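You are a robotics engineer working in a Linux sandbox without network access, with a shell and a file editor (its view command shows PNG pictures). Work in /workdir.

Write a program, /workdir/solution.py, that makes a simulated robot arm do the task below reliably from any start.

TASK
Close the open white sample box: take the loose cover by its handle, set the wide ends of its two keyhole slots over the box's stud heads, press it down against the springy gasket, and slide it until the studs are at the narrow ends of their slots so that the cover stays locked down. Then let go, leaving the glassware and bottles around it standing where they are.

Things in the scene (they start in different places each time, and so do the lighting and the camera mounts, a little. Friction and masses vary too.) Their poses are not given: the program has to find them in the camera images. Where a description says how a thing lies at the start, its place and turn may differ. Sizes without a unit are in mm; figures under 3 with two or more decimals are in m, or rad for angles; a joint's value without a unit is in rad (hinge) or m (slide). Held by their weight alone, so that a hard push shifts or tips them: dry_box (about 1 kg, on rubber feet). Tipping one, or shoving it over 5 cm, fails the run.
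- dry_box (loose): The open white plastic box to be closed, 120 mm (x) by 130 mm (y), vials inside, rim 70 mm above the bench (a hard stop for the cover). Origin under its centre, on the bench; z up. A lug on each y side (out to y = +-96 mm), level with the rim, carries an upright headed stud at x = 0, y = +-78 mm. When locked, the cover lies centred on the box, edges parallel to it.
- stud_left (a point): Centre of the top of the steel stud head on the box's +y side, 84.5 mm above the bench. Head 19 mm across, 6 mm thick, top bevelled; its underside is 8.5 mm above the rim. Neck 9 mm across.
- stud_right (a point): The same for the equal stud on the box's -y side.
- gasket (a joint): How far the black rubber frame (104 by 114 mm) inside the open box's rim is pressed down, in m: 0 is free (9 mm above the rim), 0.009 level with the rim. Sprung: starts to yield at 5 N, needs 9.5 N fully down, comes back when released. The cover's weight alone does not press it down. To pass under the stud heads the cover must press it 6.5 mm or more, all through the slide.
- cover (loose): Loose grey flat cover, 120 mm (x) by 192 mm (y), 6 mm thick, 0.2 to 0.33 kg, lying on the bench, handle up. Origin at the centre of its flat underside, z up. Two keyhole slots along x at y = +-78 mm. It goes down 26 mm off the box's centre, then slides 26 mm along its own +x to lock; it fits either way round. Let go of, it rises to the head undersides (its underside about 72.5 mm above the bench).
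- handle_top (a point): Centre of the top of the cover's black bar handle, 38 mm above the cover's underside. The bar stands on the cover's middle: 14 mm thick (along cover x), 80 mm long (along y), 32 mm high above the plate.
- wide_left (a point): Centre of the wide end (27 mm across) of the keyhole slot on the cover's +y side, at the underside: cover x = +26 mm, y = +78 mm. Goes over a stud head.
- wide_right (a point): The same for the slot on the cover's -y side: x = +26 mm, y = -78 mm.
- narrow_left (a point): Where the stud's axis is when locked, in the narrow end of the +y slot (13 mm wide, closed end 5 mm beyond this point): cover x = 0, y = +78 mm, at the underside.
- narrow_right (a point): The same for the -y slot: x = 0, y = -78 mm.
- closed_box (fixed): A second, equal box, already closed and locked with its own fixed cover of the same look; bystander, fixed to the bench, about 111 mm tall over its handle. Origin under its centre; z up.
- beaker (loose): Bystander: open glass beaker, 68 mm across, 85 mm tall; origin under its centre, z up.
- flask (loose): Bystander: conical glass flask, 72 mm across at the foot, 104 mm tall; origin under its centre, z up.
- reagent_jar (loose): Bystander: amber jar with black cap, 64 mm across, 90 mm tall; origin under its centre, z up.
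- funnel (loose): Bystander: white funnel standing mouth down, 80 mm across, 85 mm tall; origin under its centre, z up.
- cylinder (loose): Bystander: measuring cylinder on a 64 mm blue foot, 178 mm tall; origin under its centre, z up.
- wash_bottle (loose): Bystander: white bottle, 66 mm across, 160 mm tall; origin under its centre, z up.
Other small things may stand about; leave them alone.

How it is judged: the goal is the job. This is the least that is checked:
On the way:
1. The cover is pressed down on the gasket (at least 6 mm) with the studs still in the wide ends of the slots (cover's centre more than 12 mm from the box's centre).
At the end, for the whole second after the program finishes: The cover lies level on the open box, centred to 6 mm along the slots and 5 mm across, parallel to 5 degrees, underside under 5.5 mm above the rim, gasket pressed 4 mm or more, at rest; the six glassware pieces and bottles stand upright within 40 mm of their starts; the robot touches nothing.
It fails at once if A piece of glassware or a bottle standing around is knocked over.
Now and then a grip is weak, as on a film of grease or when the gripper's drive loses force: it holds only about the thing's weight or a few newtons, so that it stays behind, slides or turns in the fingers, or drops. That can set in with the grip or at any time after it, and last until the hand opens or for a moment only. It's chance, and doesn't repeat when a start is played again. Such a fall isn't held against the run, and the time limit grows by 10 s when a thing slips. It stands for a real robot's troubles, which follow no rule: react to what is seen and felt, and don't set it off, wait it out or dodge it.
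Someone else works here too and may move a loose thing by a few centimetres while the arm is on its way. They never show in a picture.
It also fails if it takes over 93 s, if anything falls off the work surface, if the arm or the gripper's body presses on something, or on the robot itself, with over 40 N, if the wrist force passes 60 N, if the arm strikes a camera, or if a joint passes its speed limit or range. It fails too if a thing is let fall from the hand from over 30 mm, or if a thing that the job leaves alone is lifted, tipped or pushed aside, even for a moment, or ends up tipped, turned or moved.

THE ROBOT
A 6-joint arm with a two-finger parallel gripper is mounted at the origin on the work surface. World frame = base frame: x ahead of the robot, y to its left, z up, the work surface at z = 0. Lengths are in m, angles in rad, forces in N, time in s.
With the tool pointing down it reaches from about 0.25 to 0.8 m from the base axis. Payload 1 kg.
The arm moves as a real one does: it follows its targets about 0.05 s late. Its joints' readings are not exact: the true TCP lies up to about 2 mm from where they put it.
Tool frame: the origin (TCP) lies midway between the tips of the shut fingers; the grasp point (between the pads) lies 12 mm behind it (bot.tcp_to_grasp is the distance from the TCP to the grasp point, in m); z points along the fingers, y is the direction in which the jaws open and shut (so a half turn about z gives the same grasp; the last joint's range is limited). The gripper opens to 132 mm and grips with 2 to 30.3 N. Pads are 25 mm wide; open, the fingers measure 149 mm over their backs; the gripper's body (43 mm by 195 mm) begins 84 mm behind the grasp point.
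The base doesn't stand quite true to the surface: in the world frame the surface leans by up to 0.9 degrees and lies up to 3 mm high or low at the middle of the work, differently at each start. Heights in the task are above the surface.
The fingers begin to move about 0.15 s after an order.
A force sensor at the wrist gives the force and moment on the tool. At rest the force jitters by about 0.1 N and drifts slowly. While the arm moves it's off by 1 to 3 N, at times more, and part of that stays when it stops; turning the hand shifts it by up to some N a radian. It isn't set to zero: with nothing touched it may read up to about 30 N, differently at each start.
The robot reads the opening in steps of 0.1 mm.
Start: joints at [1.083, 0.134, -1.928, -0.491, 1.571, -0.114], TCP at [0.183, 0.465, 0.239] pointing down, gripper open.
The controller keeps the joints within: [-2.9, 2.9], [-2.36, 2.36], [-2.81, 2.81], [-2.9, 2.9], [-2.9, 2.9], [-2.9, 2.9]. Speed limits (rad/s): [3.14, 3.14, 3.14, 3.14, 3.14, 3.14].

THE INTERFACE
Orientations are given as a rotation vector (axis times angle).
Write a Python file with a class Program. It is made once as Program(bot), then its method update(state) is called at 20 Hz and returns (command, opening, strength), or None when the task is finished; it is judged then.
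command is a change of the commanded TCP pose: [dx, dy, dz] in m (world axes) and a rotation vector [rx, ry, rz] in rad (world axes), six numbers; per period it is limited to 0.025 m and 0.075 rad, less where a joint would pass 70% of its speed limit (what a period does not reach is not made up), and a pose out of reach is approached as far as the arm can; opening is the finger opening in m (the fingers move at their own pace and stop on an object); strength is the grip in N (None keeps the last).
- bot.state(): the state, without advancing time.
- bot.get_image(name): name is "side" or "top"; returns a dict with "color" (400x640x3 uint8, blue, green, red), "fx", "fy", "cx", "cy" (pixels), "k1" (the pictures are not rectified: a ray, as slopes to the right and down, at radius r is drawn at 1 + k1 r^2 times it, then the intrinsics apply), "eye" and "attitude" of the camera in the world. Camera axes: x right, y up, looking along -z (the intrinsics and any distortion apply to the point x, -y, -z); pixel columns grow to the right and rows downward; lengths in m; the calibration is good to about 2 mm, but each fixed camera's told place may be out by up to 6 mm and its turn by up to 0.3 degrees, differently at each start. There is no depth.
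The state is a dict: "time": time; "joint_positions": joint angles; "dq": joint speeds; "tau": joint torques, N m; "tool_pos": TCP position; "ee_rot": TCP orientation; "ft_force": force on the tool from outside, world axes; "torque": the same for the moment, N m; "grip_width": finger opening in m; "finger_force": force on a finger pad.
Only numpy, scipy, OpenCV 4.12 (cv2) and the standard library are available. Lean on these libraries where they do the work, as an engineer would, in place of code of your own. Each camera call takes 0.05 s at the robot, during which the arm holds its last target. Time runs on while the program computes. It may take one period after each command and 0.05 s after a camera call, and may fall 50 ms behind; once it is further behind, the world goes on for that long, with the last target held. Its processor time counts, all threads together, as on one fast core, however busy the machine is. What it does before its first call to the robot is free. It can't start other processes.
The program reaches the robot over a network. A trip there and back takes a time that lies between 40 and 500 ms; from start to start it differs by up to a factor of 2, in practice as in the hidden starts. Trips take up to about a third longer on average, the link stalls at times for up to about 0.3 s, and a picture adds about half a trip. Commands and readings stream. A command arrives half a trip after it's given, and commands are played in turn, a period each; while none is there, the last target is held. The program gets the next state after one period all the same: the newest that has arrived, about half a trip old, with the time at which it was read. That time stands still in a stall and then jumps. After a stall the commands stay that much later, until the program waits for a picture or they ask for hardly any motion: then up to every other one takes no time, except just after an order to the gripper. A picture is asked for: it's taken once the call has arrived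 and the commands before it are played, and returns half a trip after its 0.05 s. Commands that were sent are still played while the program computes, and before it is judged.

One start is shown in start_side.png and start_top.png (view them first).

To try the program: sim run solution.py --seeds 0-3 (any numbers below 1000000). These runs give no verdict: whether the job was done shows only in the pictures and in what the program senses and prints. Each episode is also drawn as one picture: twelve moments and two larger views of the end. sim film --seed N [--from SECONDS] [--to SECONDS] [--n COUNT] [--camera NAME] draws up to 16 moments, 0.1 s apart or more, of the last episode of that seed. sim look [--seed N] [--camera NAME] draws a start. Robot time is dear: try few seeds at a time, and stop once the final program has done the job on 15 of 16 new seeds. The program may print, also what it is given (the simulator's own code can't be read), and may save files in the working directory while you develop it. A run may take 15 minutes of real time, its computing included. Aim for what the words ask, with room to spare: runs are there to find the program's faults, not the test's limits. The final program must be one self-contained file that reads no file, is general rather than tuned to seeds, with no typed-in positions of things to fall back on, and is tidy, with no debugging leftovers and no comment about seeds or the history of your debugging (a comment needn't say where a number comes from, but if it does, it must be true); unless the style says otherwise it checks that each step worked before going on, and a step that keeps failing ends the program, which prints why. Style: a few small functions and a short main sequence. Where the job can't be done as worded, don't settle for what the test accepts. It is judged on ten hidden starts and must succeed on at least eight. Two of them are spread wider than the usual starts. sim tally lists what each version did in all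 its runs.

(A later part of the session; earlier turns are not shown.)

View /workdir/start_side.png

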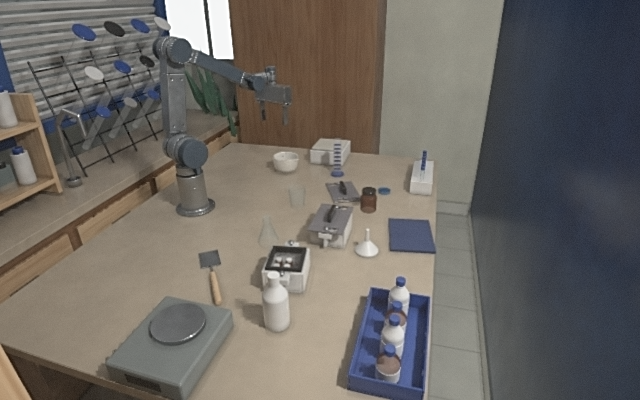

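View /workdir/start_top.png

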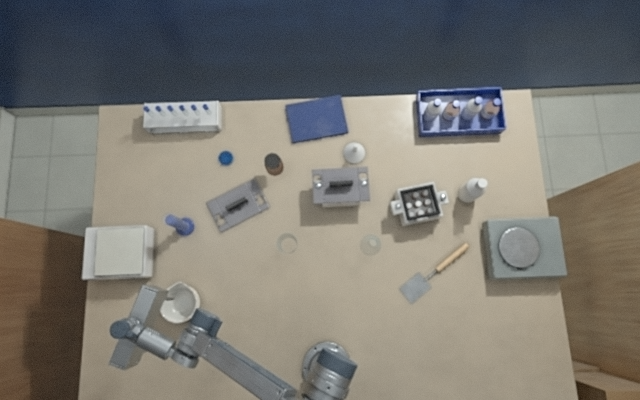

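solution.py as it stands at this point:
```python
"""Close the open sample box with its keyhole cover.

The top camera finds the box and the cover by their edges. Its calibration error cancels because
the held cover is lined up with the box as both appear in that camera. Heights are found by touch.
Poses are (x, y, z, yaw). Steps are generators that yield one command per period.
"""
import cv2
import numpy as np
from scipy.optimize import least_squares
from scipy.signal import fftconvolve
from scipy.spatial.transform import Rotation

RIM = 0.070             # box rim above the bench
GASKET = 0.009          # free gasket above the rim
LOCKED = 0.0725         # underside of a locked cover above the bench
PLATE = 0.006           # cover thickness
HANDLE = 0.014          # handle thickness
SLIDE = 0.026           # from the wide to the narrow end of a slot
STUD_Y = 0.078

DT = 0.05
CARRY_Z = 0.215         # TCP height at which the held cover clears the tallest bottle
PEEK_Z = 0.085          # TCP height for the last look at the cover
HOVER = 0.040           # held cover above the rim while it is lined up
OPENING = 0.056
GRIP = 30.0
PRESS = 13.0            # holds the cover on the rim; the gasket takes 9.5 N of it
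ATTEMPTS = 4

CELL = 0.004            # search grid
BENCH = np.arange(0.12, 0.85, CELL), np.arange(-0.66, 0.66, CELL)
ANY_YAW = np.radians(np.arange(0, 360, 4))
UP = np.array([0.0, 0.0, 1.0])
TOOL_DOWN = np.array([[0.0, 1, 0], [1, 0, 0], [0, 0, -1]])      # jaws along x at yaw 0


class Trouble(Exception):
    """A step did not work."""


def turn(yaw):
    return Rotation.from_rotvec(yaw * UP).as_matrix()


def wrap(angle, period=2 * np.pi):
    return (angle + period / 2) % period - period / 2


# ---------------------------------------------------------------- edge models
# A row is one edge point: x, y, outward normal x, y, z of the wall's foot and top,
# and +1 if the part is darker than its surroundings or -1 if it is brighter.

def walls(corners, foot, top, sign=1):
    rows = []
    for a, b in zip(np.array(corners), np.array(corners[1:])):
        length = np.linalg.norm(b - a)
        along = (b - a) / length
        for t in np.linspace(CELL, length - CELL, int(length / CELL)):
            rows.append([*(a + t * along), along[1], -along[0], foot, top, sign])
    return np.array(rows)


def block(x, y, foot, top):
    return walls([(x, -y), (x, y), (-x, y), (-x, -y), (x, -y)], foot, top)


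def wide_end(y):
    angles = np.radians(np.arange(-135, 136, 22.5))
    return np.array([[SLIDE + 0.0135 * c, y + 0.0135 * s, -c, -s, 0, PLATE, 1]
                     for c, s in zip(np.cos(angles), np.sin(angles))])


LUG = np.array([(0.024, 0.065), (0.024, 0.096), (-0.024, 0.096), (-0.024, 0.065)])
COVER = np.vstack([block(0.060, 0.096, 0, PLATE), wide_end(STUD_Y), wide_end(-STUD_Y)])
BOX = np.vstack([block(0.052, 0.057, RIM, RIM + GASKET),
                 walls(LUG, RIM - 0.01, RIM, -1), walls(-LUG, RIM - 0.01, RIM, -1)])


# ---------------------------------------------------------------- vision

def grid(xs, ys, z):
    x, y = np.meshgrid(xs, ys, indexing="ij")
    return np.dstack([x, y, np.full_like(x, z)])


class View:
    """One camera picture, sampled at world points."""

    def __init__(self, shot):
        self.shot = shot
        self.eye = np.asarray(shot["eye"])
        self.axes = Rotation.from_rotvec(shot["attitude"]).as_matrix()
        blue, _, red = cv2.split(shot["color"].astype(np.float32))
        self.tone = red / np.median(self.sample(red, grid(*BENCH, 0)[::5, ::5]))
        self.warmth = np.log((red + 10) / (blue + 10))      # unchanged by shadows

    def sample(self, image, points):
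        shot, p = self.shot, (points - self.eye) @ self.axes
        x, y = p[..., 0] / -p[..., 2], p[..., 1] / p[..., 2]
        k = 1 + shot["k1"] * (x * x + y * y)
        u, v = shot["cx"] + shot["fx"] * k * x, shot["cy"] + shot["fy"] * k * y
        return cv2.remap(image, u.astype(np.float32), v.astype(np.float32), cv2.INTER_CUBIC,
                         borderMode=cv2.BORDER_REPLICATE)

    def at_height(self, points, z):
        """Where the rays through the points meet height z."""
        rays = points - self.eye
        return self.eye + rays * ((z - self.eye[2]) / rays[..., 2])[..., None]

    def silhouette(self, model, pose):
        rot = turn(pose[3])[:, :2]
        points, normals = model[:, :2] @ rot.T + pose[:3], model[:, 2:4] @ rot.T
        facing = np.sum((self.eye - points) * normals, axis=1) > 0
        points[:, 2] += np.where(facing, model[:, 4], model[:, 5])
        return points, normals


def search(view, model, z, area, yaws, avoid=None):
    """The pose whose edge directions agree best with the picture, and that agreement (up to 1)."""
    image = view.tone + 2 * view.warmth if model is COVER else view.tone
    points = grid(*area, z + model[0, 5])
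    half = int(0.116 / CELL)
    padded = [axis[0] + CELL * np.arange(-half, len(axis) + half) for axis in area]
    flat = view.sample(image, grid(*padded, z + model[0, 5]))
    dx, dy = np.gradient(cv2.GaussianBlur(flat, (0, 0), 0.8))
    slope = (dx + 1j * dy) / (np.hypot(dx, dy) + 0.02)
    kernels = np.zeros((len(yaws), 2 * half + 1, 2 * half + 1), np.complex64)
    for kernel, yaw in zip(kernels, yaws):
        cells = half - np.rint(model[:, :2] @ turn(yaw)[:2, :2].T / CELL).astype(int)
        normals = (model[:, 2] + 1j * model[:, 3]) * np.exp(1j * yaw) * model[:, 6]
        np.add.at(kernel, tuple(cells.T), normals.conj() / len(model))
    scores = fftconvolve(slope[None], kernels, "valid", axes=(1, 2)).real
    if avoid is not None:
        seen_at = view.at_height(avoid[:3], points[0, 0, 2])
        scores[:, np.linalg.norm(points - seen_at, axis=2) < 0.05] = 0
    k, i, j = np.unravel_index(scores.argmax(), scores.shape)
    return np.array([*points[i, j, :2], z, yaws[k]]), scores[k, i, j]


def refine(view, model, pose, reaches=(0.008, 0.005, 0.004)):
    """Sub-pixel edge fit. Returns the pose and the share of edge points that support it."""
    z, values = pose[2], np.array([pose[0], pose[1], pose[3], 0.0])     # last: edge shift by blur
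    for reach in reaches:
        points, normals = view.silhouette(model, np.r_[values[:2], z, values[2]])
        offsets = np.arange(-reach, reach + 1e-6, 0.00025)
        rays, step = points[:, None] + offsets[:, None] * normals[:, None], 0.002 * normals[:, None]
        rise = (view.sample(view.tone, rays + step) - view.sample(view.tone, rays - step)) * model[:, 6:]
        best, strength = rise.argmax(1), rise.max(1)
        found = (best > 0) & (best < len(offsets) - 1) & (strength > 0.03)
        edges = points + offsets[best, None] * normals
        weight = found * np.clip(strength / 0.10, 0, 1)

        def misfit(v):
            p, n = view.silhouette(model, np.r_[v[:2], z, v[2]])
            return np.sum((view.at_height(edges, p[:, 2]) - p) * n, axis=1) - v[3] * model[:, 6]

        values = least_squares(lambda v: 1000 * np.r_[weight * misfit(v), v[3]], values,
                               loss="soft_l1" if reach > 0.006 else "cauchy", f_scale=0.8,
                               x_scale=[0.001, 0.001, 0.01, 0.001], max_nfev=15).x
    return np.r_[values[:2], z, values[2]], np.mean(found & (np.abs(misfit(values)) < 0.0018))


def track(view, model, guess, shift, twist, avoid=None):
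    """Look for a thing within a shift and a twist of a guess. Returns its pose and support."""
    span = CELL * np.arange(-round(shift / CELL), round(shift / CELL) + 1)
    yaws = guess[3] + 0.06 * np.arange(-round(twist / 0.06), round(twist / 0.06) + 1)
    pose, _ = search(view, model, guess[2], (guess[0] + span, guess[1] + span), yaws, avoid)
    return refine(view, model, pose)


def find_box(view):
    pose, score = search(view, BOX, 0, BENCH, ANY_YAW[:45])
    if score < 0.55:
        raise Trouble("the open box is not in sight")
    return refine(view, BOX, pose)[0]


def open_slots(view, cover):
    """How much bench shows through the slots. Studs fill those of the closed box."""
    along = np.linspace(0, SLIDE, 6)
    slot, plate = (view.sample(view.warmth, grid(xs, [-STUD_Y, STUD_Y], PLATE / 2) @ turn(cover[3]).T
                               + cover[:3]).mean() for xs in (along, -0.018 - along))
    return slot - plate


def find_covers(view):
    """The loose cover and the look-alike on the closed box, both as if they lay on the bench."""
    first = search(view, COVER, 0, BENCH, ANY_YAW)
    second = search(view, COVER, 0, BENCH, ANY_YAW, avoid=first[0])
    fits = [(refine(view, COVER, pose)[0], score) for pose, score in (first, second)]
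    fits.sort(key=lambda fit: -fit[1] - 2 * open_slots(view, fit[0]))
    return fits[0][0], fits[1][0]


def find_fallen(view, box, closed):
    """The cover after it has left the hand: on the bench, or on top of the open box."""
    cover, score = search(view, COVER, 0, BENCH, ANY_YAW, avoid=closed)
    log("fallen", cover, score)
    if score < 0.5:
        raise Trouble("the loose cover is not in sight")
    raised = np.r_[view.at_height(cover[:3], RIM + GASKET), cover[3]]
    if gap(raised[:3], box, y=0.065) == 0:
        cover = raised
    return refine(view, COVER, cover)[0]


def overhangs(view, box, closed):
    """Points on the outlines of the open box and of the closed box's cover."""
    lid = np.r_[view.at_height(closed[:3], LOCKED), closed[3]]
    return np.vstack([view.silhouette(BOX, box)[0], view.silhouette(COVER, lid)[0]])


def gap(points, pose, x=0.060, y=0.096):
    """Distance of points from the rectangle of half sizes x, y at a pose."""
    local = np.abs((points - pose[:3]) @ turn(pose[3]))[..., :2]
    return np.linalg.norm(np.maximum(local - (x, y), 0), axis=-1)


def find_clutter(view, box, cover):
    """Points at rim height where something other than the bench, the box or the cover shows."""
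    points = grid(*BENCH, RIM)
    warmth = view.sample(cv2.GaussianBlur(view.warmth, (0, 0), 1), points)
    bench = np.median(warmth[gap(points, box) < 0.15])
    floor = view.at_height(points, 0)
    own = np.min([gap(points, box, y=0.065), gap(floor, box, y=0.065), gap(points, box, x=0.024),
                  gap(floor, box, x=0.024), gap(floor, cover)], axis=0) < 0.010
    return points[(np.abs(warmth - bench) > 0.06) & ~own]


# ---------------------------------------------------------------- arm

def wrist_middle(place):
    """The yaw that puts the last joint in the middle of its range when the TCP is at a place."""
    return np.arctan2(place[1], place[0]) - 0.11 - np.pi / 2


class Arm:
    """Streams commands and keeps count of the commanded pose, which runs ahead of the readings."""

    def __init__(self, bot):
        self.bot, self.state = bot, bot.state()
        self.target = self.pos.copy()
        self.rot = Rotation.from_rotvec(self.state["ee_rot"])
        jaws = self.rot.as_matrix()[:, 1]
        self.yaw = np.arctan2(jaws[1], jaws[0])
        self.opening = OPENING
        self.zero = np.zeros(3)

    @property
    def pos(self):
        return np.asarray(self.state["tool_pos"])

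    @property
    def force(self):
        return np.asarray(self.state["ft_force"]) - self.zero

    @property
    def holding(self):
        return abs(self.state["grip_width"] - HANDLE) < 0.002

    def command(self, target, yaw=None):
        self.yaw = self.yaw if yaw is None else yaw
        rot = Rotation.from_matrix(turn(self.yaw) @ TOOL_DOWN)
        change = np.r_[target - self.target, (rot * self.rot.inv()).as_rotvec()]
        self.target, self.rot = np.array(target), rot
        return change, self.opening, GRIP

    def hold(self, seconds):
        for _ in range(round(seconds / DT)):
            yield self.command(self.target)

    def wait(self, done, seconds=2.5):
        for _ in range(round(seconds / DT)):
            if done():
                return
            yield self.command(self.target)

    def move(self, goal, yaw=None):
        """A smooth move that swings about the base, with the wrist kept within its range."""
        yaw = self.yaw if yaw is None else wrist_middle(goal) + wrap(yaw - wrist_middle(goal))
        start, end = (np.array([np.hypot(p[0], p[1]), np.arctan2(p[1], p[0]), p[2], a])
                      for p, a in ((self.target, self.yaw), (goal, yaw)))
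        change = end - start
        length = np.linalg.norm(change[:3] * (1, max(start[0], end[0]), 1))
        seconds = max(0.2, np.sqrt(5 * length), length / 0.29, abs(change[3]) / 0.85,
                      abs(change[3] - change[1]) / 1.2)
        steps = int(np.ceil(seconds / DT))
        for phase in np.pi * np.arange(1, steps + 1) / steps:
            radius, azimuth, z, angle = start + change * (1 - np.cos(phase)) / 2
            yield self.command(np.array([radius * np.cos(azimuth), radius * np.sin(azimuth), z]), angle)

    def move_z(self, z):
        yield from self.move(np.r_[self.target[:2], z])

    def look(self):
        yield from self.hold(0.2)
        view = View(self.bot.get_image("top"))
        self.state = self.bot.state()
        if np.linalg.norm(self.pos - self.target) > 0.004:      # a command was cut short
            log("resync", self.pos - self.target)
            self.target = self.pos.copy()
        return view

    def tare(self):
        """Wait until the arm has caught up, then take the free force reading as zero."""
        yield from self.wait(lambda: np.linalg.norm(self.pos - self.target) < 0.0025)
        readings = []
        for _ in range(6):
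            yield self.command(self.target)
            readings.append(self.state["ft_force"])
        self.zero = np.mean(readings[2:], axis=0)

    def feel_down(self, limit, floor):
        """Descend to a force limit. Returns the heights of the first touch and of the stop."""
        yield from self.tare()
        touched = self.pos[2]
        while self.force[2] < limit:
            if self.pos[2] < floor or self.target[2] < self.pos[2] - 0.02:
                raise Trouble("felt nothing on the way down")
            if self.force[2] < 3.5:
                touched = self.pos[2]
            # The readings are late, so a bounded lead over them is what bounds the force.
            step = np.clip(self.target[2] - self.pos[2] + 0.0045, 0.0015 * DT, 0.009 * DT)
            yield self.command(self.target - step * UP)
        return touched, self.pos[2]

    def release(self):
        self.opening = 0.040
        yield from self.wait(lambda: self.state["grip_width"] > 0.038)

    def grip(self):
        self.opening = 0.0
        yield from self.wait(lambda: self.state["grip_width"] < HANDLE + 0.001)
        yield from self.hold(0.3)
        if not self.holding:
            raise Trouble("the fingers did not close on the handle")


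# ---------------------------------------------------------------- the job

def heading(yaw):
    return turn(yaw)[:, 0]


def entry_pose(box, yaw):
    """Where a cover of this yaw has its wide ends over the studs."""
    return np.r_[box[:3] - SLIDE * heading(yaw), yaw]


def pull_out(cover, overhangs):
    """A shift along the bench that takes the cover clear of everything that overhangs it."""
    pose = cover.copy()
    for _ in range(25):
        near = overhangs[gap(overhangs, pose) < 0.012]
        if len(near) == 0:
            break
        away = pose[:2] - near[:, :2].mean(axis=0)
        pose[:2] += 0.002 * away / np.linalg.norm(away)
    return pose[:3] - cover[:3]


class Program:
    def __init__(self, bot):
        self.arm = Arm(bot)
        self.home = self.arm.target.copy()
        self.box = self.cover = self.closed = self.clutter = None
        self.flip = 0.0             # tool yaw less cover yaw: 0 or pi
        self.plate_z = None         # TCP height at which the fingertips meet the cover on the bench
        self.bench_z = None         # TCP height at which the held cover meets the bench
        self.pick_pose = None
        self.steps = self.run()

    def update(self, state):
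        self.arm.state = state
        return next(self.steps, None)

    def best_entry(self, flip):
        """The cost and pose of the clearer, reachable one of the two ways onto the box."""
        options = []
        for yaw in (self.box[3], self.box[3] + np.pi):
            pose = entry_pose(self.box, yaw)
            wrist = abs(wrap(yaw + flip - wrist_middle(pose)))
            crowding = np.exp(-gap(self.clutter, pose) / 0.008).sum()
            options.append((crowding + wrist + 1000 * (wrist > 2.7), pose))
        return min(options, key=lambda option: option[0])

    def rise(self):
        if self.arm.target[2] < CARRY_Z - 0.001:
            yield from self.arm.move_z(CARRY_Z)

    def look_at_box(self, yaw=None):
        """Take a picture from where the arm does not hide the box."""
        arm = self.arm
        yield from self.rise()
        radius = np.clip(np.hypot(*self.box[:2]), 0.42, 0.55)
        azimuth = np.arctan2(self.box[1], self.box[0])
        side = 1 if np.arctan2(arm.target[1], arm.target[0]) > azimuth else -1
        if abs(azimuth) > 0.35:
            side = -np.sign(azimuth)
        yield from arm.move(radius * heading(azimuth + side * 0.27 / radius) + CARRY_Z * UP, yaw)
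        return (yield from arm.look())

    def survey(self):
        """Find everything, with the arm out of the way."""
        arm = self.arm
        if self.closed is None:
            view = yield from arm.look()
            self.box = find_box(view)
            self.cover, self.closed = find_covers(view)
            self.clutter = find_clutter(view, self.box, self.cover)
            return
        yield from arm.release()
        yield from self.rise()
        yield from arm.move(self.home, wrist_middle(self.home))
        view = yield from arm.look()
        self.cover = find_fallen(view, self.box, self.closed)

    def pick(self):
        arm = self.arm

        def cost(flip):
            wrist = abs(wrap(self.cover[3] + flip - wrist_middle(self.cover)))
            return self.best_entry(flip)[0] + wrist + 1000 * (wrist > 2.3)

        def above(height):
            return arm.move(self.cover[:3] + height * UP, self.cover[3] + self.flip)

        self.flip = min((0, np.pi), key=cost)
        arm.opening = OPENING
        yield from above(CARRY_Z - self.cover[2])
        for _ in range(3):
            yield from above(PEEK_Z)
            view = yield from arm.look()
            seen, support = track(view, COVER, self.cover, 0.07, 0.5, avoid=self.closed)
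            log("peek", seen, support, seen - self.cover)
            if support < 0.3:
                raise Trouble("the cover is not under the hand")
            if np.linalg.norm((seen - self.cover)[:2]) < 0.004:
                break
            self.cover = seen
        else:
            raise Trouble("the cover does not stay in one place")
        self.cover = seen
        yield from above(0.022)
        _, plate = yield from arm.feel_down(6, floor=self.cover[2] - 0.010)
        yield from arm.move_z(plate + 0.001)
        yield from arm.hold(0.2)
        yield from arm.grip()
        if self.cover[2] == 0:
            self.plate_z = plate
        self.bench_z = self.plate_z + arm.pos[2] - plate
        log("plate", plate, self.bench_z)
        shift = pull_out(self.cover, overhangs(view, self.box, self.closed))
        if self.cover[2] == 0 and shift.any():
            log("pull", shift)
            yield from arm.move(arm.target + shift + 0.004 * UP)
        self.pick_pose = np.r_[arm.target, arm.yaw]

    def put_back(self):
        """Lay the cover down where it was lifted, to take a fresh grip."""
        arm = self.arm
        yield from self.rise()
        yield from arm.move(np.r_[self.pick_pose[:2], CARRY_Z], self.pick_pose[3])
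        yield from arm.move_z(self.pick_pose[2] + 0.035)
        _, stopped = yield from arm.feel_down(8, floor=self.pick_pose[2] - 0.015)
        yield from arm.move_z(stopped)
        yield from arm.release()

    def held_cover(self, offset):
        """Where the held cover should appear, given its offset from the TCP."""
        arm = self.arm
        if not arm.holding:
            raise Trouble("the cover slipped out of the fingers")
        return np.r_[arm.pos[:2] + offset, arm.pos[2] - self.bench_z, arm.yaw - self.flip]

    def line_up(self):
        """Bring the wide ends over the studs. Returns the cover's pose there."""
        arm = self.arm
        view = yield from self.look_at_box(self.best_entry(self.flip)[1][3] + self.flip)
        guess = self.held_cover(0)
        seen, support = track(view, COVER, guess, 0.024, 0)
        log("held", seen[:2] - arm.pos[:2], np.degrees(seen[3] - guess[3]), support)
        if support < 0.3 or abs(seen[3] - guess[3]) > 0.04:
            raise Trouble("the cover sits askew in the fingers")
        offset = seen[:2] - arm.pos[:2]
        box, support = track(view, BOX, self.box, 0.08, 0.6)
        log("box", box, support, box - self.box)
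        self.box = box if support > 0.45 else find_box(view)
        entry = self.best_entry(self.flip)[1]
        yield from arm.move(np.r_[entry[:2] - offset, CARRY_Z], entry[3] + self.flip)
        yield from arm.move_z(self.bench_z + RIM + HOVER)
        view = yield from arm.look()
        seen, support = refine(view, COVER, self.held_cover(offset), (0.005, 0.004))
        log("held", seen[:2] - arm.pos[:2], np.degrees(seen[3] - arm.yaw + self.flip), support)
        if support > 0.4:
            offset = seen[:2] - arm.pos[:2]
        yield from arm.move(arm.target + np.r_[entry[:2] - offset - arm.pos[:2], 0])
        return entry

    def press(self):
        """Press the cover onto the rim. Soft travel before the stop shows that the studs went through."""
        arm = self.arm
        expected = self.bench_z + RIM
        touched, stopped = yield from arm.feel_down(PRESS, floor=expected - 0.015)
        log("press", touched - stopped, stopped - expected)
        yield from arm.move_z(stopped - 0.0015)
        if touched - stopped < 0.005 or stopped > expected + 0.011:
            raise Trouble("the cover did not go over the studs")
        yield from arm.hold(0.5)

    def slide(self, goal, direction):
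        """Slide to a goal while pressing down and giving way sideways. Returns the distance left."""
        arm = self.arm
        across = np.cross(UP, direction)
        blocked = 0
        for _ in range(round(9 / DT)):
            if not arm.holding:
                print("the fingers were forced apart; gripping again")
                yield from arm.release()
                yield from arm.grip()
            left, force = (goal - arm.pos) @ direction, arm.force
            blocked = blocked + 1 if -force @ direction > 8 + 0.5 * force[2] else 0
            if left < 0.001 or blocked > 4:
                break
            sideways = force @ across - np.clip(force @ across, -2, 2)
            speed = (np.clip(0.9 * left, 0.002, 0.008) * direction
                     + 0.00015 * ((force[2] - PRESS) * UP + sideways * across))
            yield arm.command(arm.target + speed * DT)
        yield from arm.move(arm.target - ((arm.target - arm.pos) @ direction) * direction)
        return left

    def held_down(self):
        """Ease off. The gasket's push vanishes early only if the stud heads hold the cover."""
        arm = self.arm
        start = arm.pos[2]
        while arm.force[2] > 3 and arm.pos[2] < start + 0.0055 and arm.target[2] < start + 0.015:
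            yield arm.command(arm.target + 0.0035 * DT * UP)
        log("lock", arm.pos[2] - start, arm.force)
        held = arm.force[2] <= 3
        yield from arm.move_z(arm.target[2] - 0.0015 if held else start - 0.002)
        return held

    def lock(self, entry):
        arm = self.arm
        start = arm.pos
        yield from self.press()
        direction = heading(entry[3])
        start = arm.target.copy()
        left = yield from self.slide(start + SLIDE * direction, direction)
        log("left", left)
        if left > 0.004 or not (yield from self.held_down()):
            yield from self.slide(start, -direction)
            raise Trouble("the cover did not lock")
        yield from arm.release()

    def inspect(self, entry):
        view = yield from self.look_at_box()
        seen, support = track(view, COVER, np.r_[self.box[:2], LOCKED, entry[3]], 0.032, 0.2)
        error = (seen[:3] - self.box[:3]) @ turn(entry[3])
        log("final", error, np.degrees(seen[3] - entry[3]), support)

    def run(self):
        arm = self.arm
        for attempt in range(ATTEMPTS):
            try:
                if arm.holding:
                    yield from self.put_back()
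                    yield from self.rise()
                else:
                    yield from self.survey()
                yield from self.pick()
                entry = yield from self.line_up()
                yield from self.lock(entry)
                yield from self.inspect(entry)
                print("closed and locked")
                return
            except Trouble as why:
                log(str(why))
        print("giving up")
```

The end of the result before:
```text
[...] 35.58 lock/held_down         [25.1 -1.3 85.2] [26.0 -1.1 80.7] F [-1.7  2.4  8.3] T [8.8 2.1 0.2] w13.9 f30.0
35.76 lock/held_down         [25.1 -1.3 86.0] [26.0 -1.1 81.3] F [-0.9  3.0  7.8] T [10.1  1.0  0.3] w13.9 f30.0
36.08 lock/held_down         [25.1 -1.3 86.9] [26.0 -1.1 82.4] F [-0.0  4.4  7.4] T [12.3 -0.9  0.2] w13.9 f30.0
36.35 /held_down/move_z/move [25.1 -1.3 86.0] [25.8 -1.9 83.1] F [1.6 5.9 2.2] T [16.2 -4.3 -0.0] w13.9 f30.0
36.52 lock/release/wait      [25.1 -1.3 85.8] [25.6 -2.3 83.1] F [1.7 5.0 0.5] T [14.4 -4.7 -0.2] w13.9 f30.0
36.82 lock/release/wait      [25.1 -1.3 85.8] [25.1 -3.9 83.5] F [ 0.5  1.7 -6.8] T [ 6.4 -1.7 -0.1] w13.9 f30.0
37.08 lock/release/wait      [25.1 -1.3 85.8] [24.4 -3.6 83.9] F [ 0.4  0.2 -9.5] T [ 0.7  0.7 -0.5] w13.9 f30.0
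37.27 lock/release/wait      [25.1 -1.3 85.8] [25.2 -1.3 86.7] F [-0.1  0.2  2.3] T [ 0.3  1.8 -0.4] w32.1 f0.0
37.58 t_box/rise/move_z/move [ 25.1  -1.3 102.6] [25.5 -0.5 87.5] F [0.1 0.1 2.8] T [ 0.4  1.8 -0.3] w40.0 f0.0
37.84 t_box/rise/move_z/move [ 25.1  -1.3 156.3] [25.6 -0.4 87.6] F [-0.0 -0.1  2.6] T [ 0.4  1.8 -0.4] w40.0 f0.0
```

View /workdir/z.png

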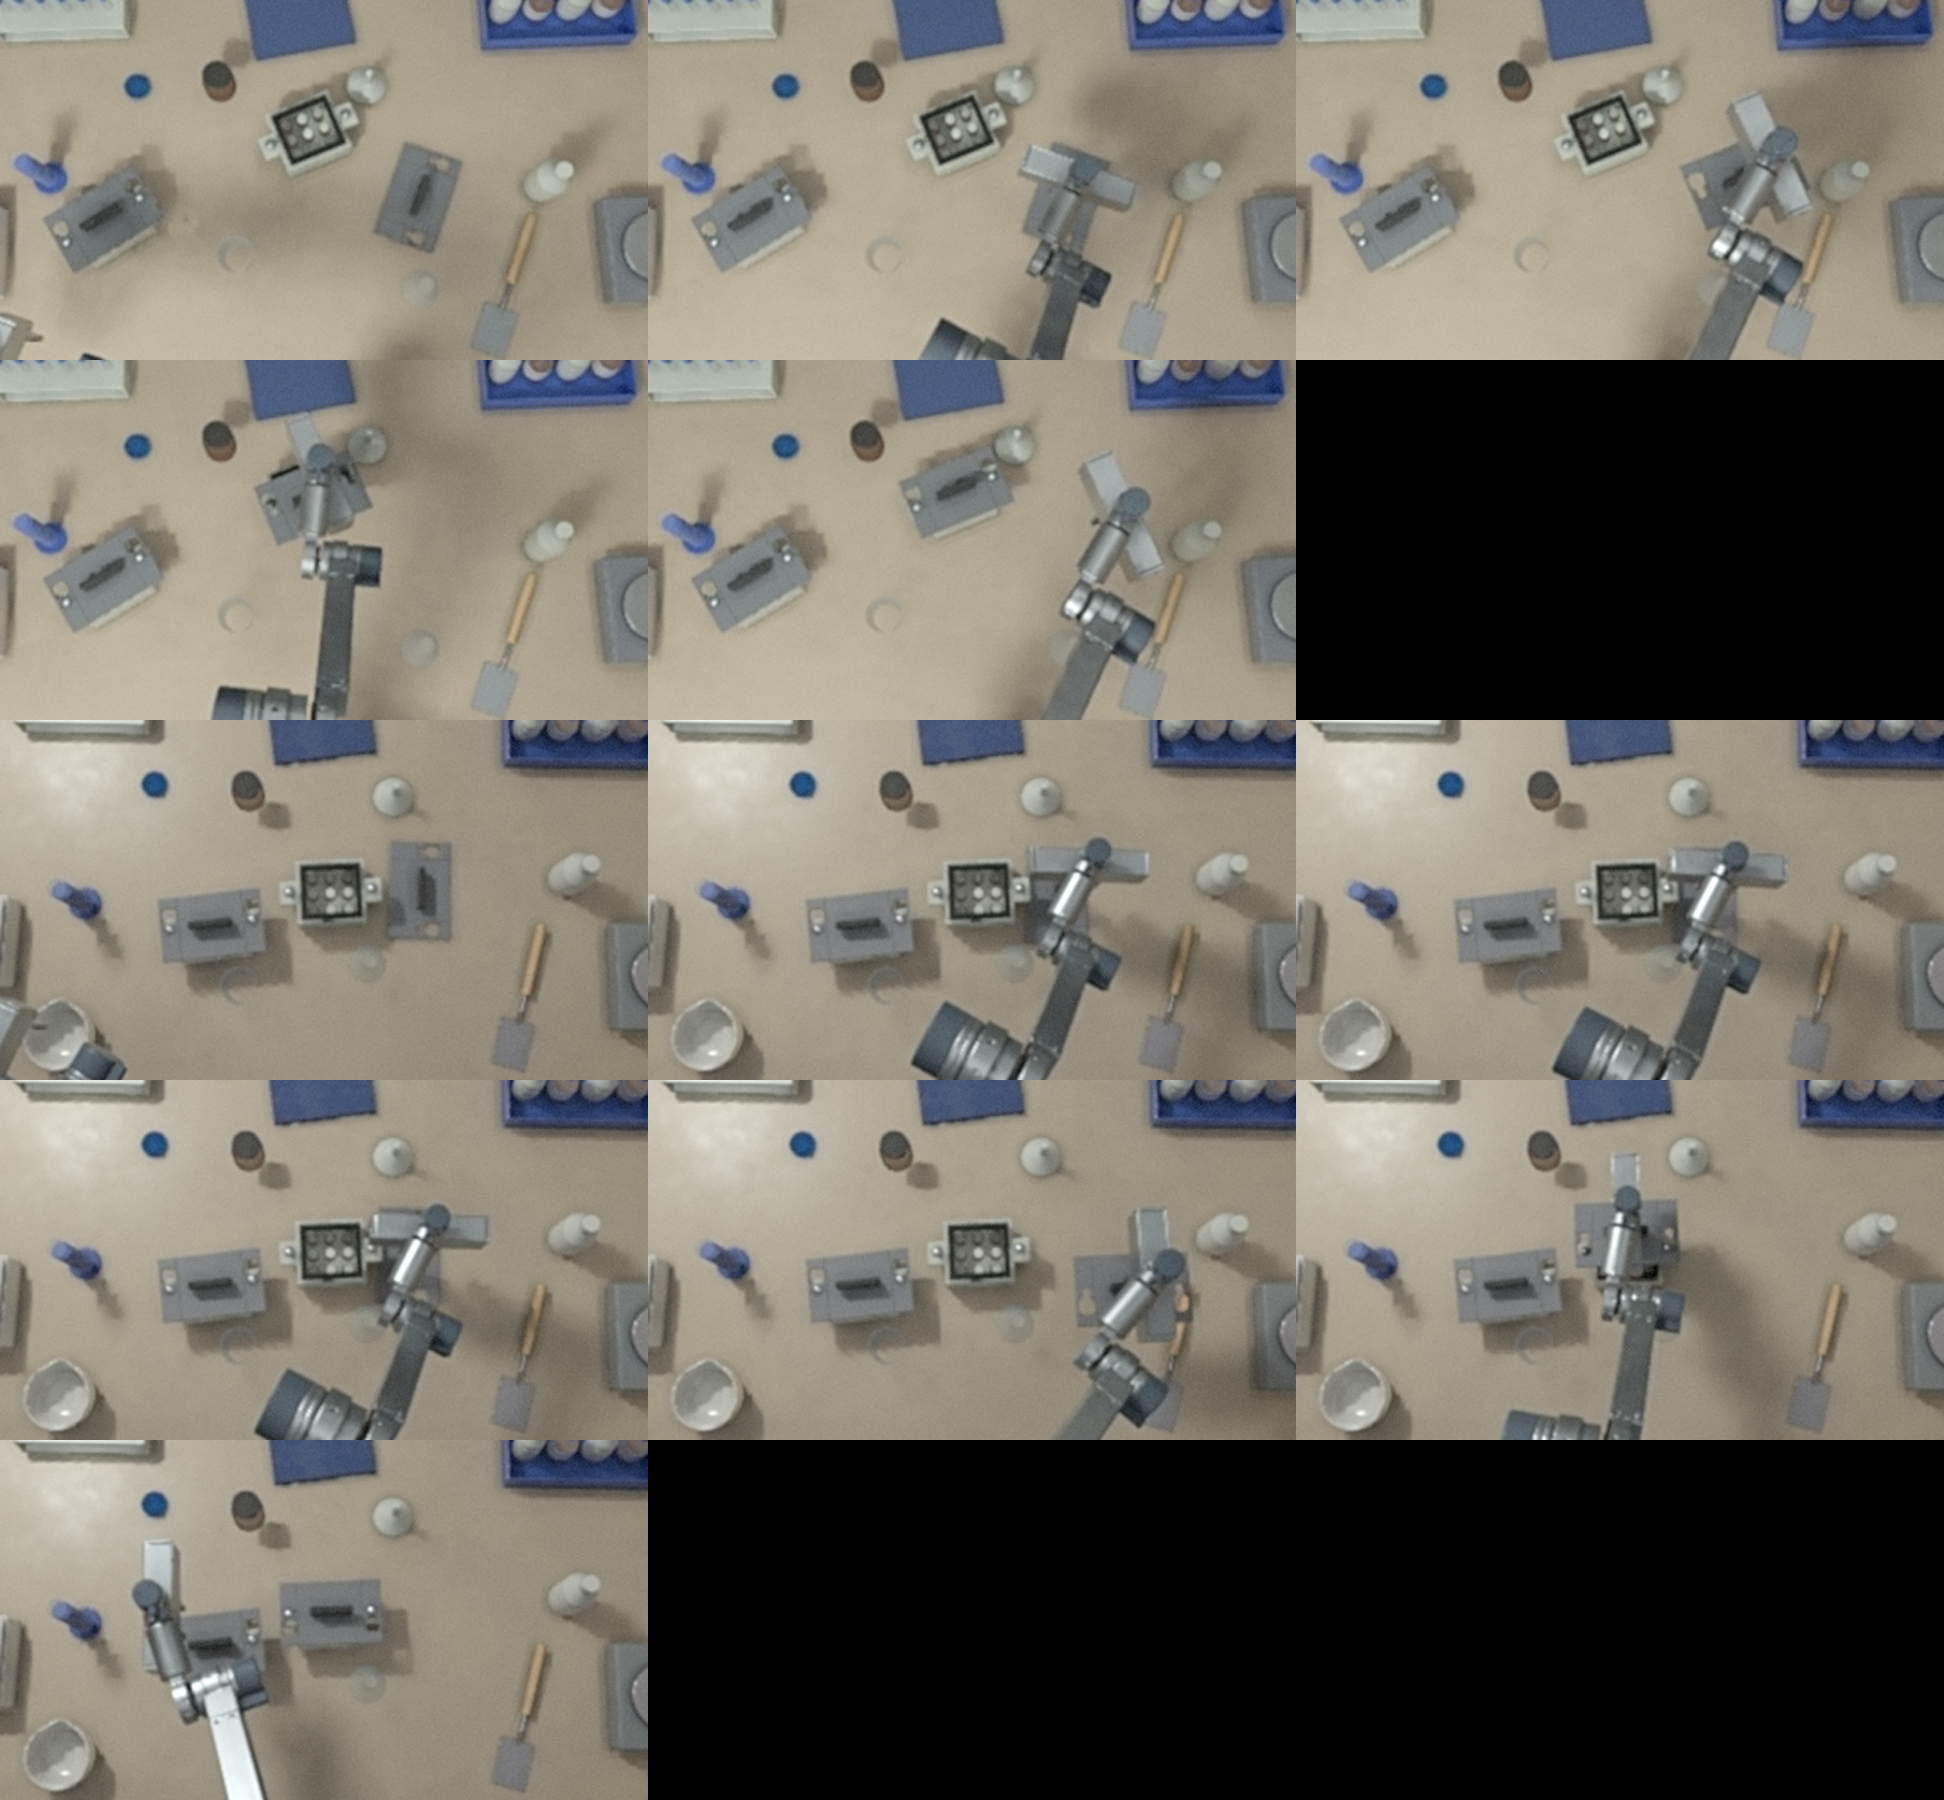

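```bash
cd /workdir; python3 - <<'E'
s=open('solution.py').read()
a=s.index("    def held_down");
s=s[:a]+'''    def stays_down(self):
        """Raise the open fingers off the plate. A loose cover follows them up on the gasket."""
        arm = self.arm
        start, readings = arm.pos[2], []
        while arm.pos[2] < start + 0.012 and arm.target[2] < start + 0.03:
            yield arm.command(arm.target + 0.010 * DT * UP)
            readings.append((arm.pos[2] - start, arm.force[2]))
        rise, force = np.array(readings).T
        pushed = force > np.median(force[-3:]) + 2
        log("lock", rise[pushed].max(initial=0), force[-1])
        return np.count_nonzero(pushed & (rise > 0.004)) < 2

    def lock(self, entry):
        arm = self.arm
        yield from self.press()
        start, direction = arm.target.copy(), heading(entry[3])
        left = yield from self.slide(start + SLIDE * direction, direction)
        log("left", left)
        if left > 0.004:
            yield from self.slide(start, -direction)
            raise Trouble("the cover jammed on its way along the slots")
        yield from arm.release()
        if not (yield from self.stays_down()):
            raise Trouble("the cover came up again")

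    def inspect(self, entry):
        """Whether the cover is seen square on the box."""
        view = yield from self.look_at_box()
        seen, support = track(view, COVER, np.r_[self.box[:2], LOCKED, entry[3]], 0.032, 0.2)
        log("final", (seen[:3] - self.box[:3]) @ turn(entry[3]), np.degrees(seen[3] - entry[3]), support)
        return support > 0.3 and np.linalg.norm((seen - self.box)[:2]) < 0.006 and abs(seen[3] - entry[3]) < 0.08

    def take_cover(self):
        """Get the cover in hand. If it is there already, a try has failed with this grip."""
        if not self.arm.holding:
            yield from self.survey()
        elif self.update_box((yield from self.look_at_box())) > 0.004:
            return      # the box had been moved, so the grip was not to blame
        else:
            yield from self.put_back()
            yield from self.rise()
        yield from self.pick()

    def run(self):
        for _ in range(ATTEMPTS):
            try:
                yield from self.take_cover()
                entry = yield from self.line_up()
                yield from self.lock(entry)
            except Trouble as why:
                log(f"try failed: {why}")
                continue
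            square = yield from self.inspect(entry)
            print("the box is closed and locked" if square else
                  "stopping: the cover is held down, but is not seen square where the box stood")
            return
        print(f"stopping: {ATTEMPTS} tries failed")
'''
s=s.replace('''        box, support = track(view, BOX, self.box, 0.08, 0.6)
        log("box", box, support, box - self.box)
        self.box = box if support > 0.45 else find_box(view)
''','''        self.update_box(view)
''')
s=s.replace('''    def survey(self):''','''    def update_box(self, view):
        """Find the box again. Returns how far it has moved."""
        before = self.box
        seen, support = track(view, BOX, before, 0.08, 0.6)
        log("box", seen, support, seen - before)
        self.box = seen if support > 0.45 else find_box(view)
        return np.linalg.norm((self.box - before)[:2]) + STUD_Y * abs(wrap(self.box[3] - before[3], np.pi))

    def survey(self):''')
s=s.replace("guess, 0.024, 0)","guess, 0.044, 0)").replace("PRESS = 13.0 ","PRESS = 14.0 ").replace("((force[2] - PRESS) * UP","(np.clip(force[2] - PRESS, -8, 8) * UP").replace("for _ in range(3):\n            yield from above","for _ in range(4):\n            yield from above")
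open('solution.py','w').write(s)
E
cat solution.py dev.py > run.py; sim run run.py --seeds 7-14 | grep -v drawn
```

```text
seed 7: ran (38.65 s, 0.95 s of it while the program computed)
  peaks (forces smoothed over 0.04 s; joint_speed as a share of its limit): {'wrist_N': 25.13, 'joint_speed': 0.4}
  printed:
    data/4b96.pkl
    5.1 peek [0.5176 0.1022 0.     5.8367] 0.5495 [ 0.0002 -0.0001  0.      0.0035]
    10.5 plate 0.0085 0.01
    16.0 held [-0.0016 -0.0029] 0.551 0.7308
    16.0 box [ 0.604  -0.2492  0.      2.9211] 0.8375 [-0.0002  0.      0.     -0.0001]
    18.8 held [ 0.0002 -0.0049] 0.4707 0.6648
    26.5 press 0.0105 -0.0036
    31.7 left 0.0009
    34.2 lock 0.0026 3.3048
    37.1 final [-0.0056 -0.0009  0.0725] -0.8921 0.6319
    the box is closed and locked
seed 8: ran (44.43 s, 0.97 s of it while the program computed)
  peaks (forces smoothed over 0.04 s; joint_speed as a share of its limit): {'wrist_N': 27.16, 'joint_speed': 0.35}; upsets: ['cover was moved 16 mm at 6.0 s']
  printed:
    data/fa61.pkl
    7.0 peek [ 0.4662 -0.2827  0.      6.1671] 0.4945 [ 0.0087  0.0128  0.     -0.0079]
    8.0 peek [ 0.4675 -0.2824  0.      6.1859] 0.5659 [0.0013 0.0003 0.     0.0188]
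    14.3 plate 0.0062 0.0081
    20.4 held [ 0.0015 -0.0035] -0.5641 0.6923
    20.4 box [0.4302 0.2612 0.     0.2251] 0.9 [ 0.0002 -0.0001  0.      0.0009]
    23.2 held [ 0.0023 -0.0012] -0.1979 0.511
    31.8 press 0.0092 -0.0004
    37.3 left 0.001
    40.0 lock 0.001 2.3843
    42.9 final [-0.0013  0.0005  0.0725] -0.4855 0.6209
    the box is closed and locked
seed 9: ran (36.68 s, 2.2 s of it while the program computed)
  peaks (forces smoothed over 0.04 s; joint_speed as a share of its limit): {'wrist_N': 3.18, 'joint_speed': 0.22}; upsets: ['cover was moved 22 mm at 5.2 s']
  printed:
    data/5a9e.pkl
    6.0 peek [ 0.6743 -0.0794  0.      1.3404] 0.2802 [ 0.0294 -0.0294  0.     -0.289 ]
    6.0 try failed: the cover is not under the hand
    10.6 fallen [ 0.624  -0.06    0.      1.6057] 0.8169
    15.4 peek [ 0.6397 -0.0547  0.      1.7234] 0.3132 [0.0139 0.0057 0.     0.0913]
    16.4 peek [ 0.6663 -0.0818  0.      1.3103] 0.2692 [ 0.0265 -0.0272  0.     -0.4131]
    16.4 try failed: the cover is not under the hand
    21.0 fallen [ 0.624  -0.06    0.      1.6057] 0.8178
    25.9 peek [ 0.6412 -0.0553  0.      1.7135] 0.2582 [0.0152 0.0052 0.     0.0797]
    25.9 try failed: the cover is not under the hand
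    30.3 fallen [ 0.624  -0.06    0.      1.6057] 0.8173
    35.2 peek [ 0.6428 -0.055   0.      1.7275] 0.2527 [0.0169 0.0054 0.     0.0963]
    35.2 try failed: the cover is not under the hand
    stopping: 4 tries failed
seed 10: ran (42.33 s, 1.02 s of it while the program computed)
  peaks (forces smoothed over 0.04 s; joint_speed as a share of its limit): {'wrist_N': 20.31, 'joint_speed': 0.46}
  printed:
    data/7473.pkl
    6.5 peek [ 0.5714 -0.11    0.      4.6656] 0.3956 [-0.0022 -0.0032  0.     -0.0596]
    13.0 plate 0.0063 0.0078
    17.2 held [-0.001  -0.0041] -0.4412 0.7143
    17.2 box [ 0.6207 -0.3035  0.      2.8579] 0.8188 [-0.0004  0.0004  0.     -0.0018]
    20.4 held [-0.0024 -0.0035] -0.5691 0.5604
    29.1 press 0.0097 -0.0022
    34.5 left 0.0009
    37.4 lock 0.0015 3.0405
    40.8 final [-0.0008 -0.0015  0.0725] -0.0102 0.7527
    the box is closed and locked
seed 11: ran (45.93 s, 2.58 s of it while the program computed)
  peaks (forces smoothed over 0.04 s; joint_speed as a share of its limit): {'wrist_N': 24.26, 'joint_speed': 0.36}
  printed:
    data/21ec.pkl
    10.1 peek [ 0.4811 -0.3887  0.      1.6452] 0.6429 [-0.0004 -0.0001  0.      0.0002]
    16.2 plate 0.0046 0.0067
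    23.2 held [-0.0099 -0.0069] -0.0827 0.6703
    23.2 box [0.5245 0.233  0.     2.7759] 0.8688 [-0.0002 -0.0001  0.      0.003 ]
    25.9 held [-0.0101 -0.007 ] -0.293 0.4286
    34.0 press 0.0098 -0.0028
    39.2 left 0.0009
    41.6 lock 0.0027 2.1596
    44.5 final [0.0085 0.0007 0.0725] -0.3576 0.8297
    stopping: the cover is held down, but is not seen square where the box stood
seed 12: ran (66.5 s, 2.57 s of it while the program computed)
  peaks (forces smoothed over 0.04 s; joint_speed as a share of its limit): {'wrist_N': 18.25, 'joint_speed': 0.44}
  printed:
    data/a337.pkl
    6.0 peek [ 0.6216 -0.0596  0.      4.1521] 0.4725 [ 0.0006 -0.0013  0.      0.0066]
    11.3 plate 0.0081 0.0093
    14.6 held [0.0004 0.0015] -0.4536 0.8077
    14.6 box [ 0.574  -0.3149  0.      2.8791] 0.8312 [0.0001 0.     0.     0.0012]
    17.4 held [-0.0002  0.0021] -0.1063 0.5549
    23.6 press 0.0094 0.002
    29.1 left 0.0009
    31.9 lock 0.0086 2.2294
    31.9 try failed: the cover came up again
    37.3 fallen [ 0.612  -0.34    0.      2.8623] 0.5112
    43.1 peek [ 0.5947 -0.2554  0.079   2.5227] 0.2637 [ 0.0076  0.0589  0.     -0.3548]
    43.1 try failed: the cover is not under the hand
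    48.4 fallen [ 0.612  -0.34    0.      2.8623] 0.511
    54.1 peek [ 0.5923 -0.2547  0.079   2.5088] 0.2418 [ 0.0049  0.0596  0.     -0.3675]
    54.1 try failed: the cover is not under the hand
    59.3 fallen [ 0.612  -0.34    0.      2.8623] 0.5167
    65.0 peek [ 0.5959 -0.2586  0.079   2.5142] 0.2637 [ 0.0082  0.0558  0.     -0.3604]
    65.0 try failed: the cover is not under the hand
    stopping: 4 tries failed
seed 13: ran (38.53 s, 2.68 s of it while the program computed)
  peaks (forces smoothed over 0.04 s; joint_speed as a share of its limit): {'wrist_N': 2.81, 'joint_speed': 0.36}; upsets: ['cover was moved 32 mm at 4.2 s']
  printed:
    data/1034.pkl
    6.2 peek [0.6189 0.0797 0.     4.7972] 0.3516 [ 0.0169 -0.0305  0.     -0.4207]
    7.5 peek [0.6285 0.107  0.     5.2006] 0.3077 [0.0097 0.0273 0.     0.4034]
    9.0 peek [0.645  0.1304 0.     5.3843] 0.2802 [0.0164 0.0234 0.     0.1836]
    9.0 try failed: the cover is not under the hand
    13.1 fallen [0.584 0.084 0.    5.236] 0.8333
    17.4 peek [0.589  0.0526 0.     4.7636] 0.3736 [ 0.0041 -0.0311  0.     -0.4536]
    18.9 peek [0.5856 0.0826 0.     5.2236] 0.3626 [-0.0033  0.03    0.      0.4601]
    20.3 peek [0.5873 0.0898 0.     5.3207] 0.2692 [0.0016 0.0073 0.     0.0971]
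    20.3 try failed: the cover is not under the hand
    24.4 fallen [0.584 0.084 0.    5.236] 0.8318
    28.5 peek [0.531  0.0379 0.     4.8672] 0.2582 [-0.0539 -0.0452  0.     -0.3548]
    28.5 try failed: the cover is not under the hand
    32.6 fallen [0.584 0.084 0.    5.236] 0.8302
    37.0 peek [0.5915 0.0927 0.     5.3269] 0.2637 [0.0069 0.0095 0.     0.1047]
    37.0 try failed: the cover is not under the hand
    stopping: 4 tries failed
seed 14: ran (39.85 s, 1.01 s of it while the program computed)
  peaks (forces smoothed over 0.04 s; joint_speed as a share of its limit): {'wrist_N': 30.98, 'joint_speed': 0.45}
  printed:
    data/231e.pkl
    7.5 peek [ 0.4803 -0.3757  0.      1.7677] 0.5165 [-0.0004 -0.0001  0.      0.0017]
    13.5 plate 0.0074 0.0095
    17.2 held [-0.002  0.003] -0.0692 0.6703
    17.2 box [ 0.5109 -0.0008  0.      0.289 ] 0.8875 [ 0.     -0.0001  0.      0.0008]
    19.9 held [-0.0028  0.0047] 0.2606 0.6374
    28.2 press 0.0097 -0.0017
    33.1 left 0.001
    35.5 lock 0.0025 2.0601
    38.3 final [ 0.     -0.0007  0.0725] -0.0085 0.5604
    the box is closed and locked
8 run
```

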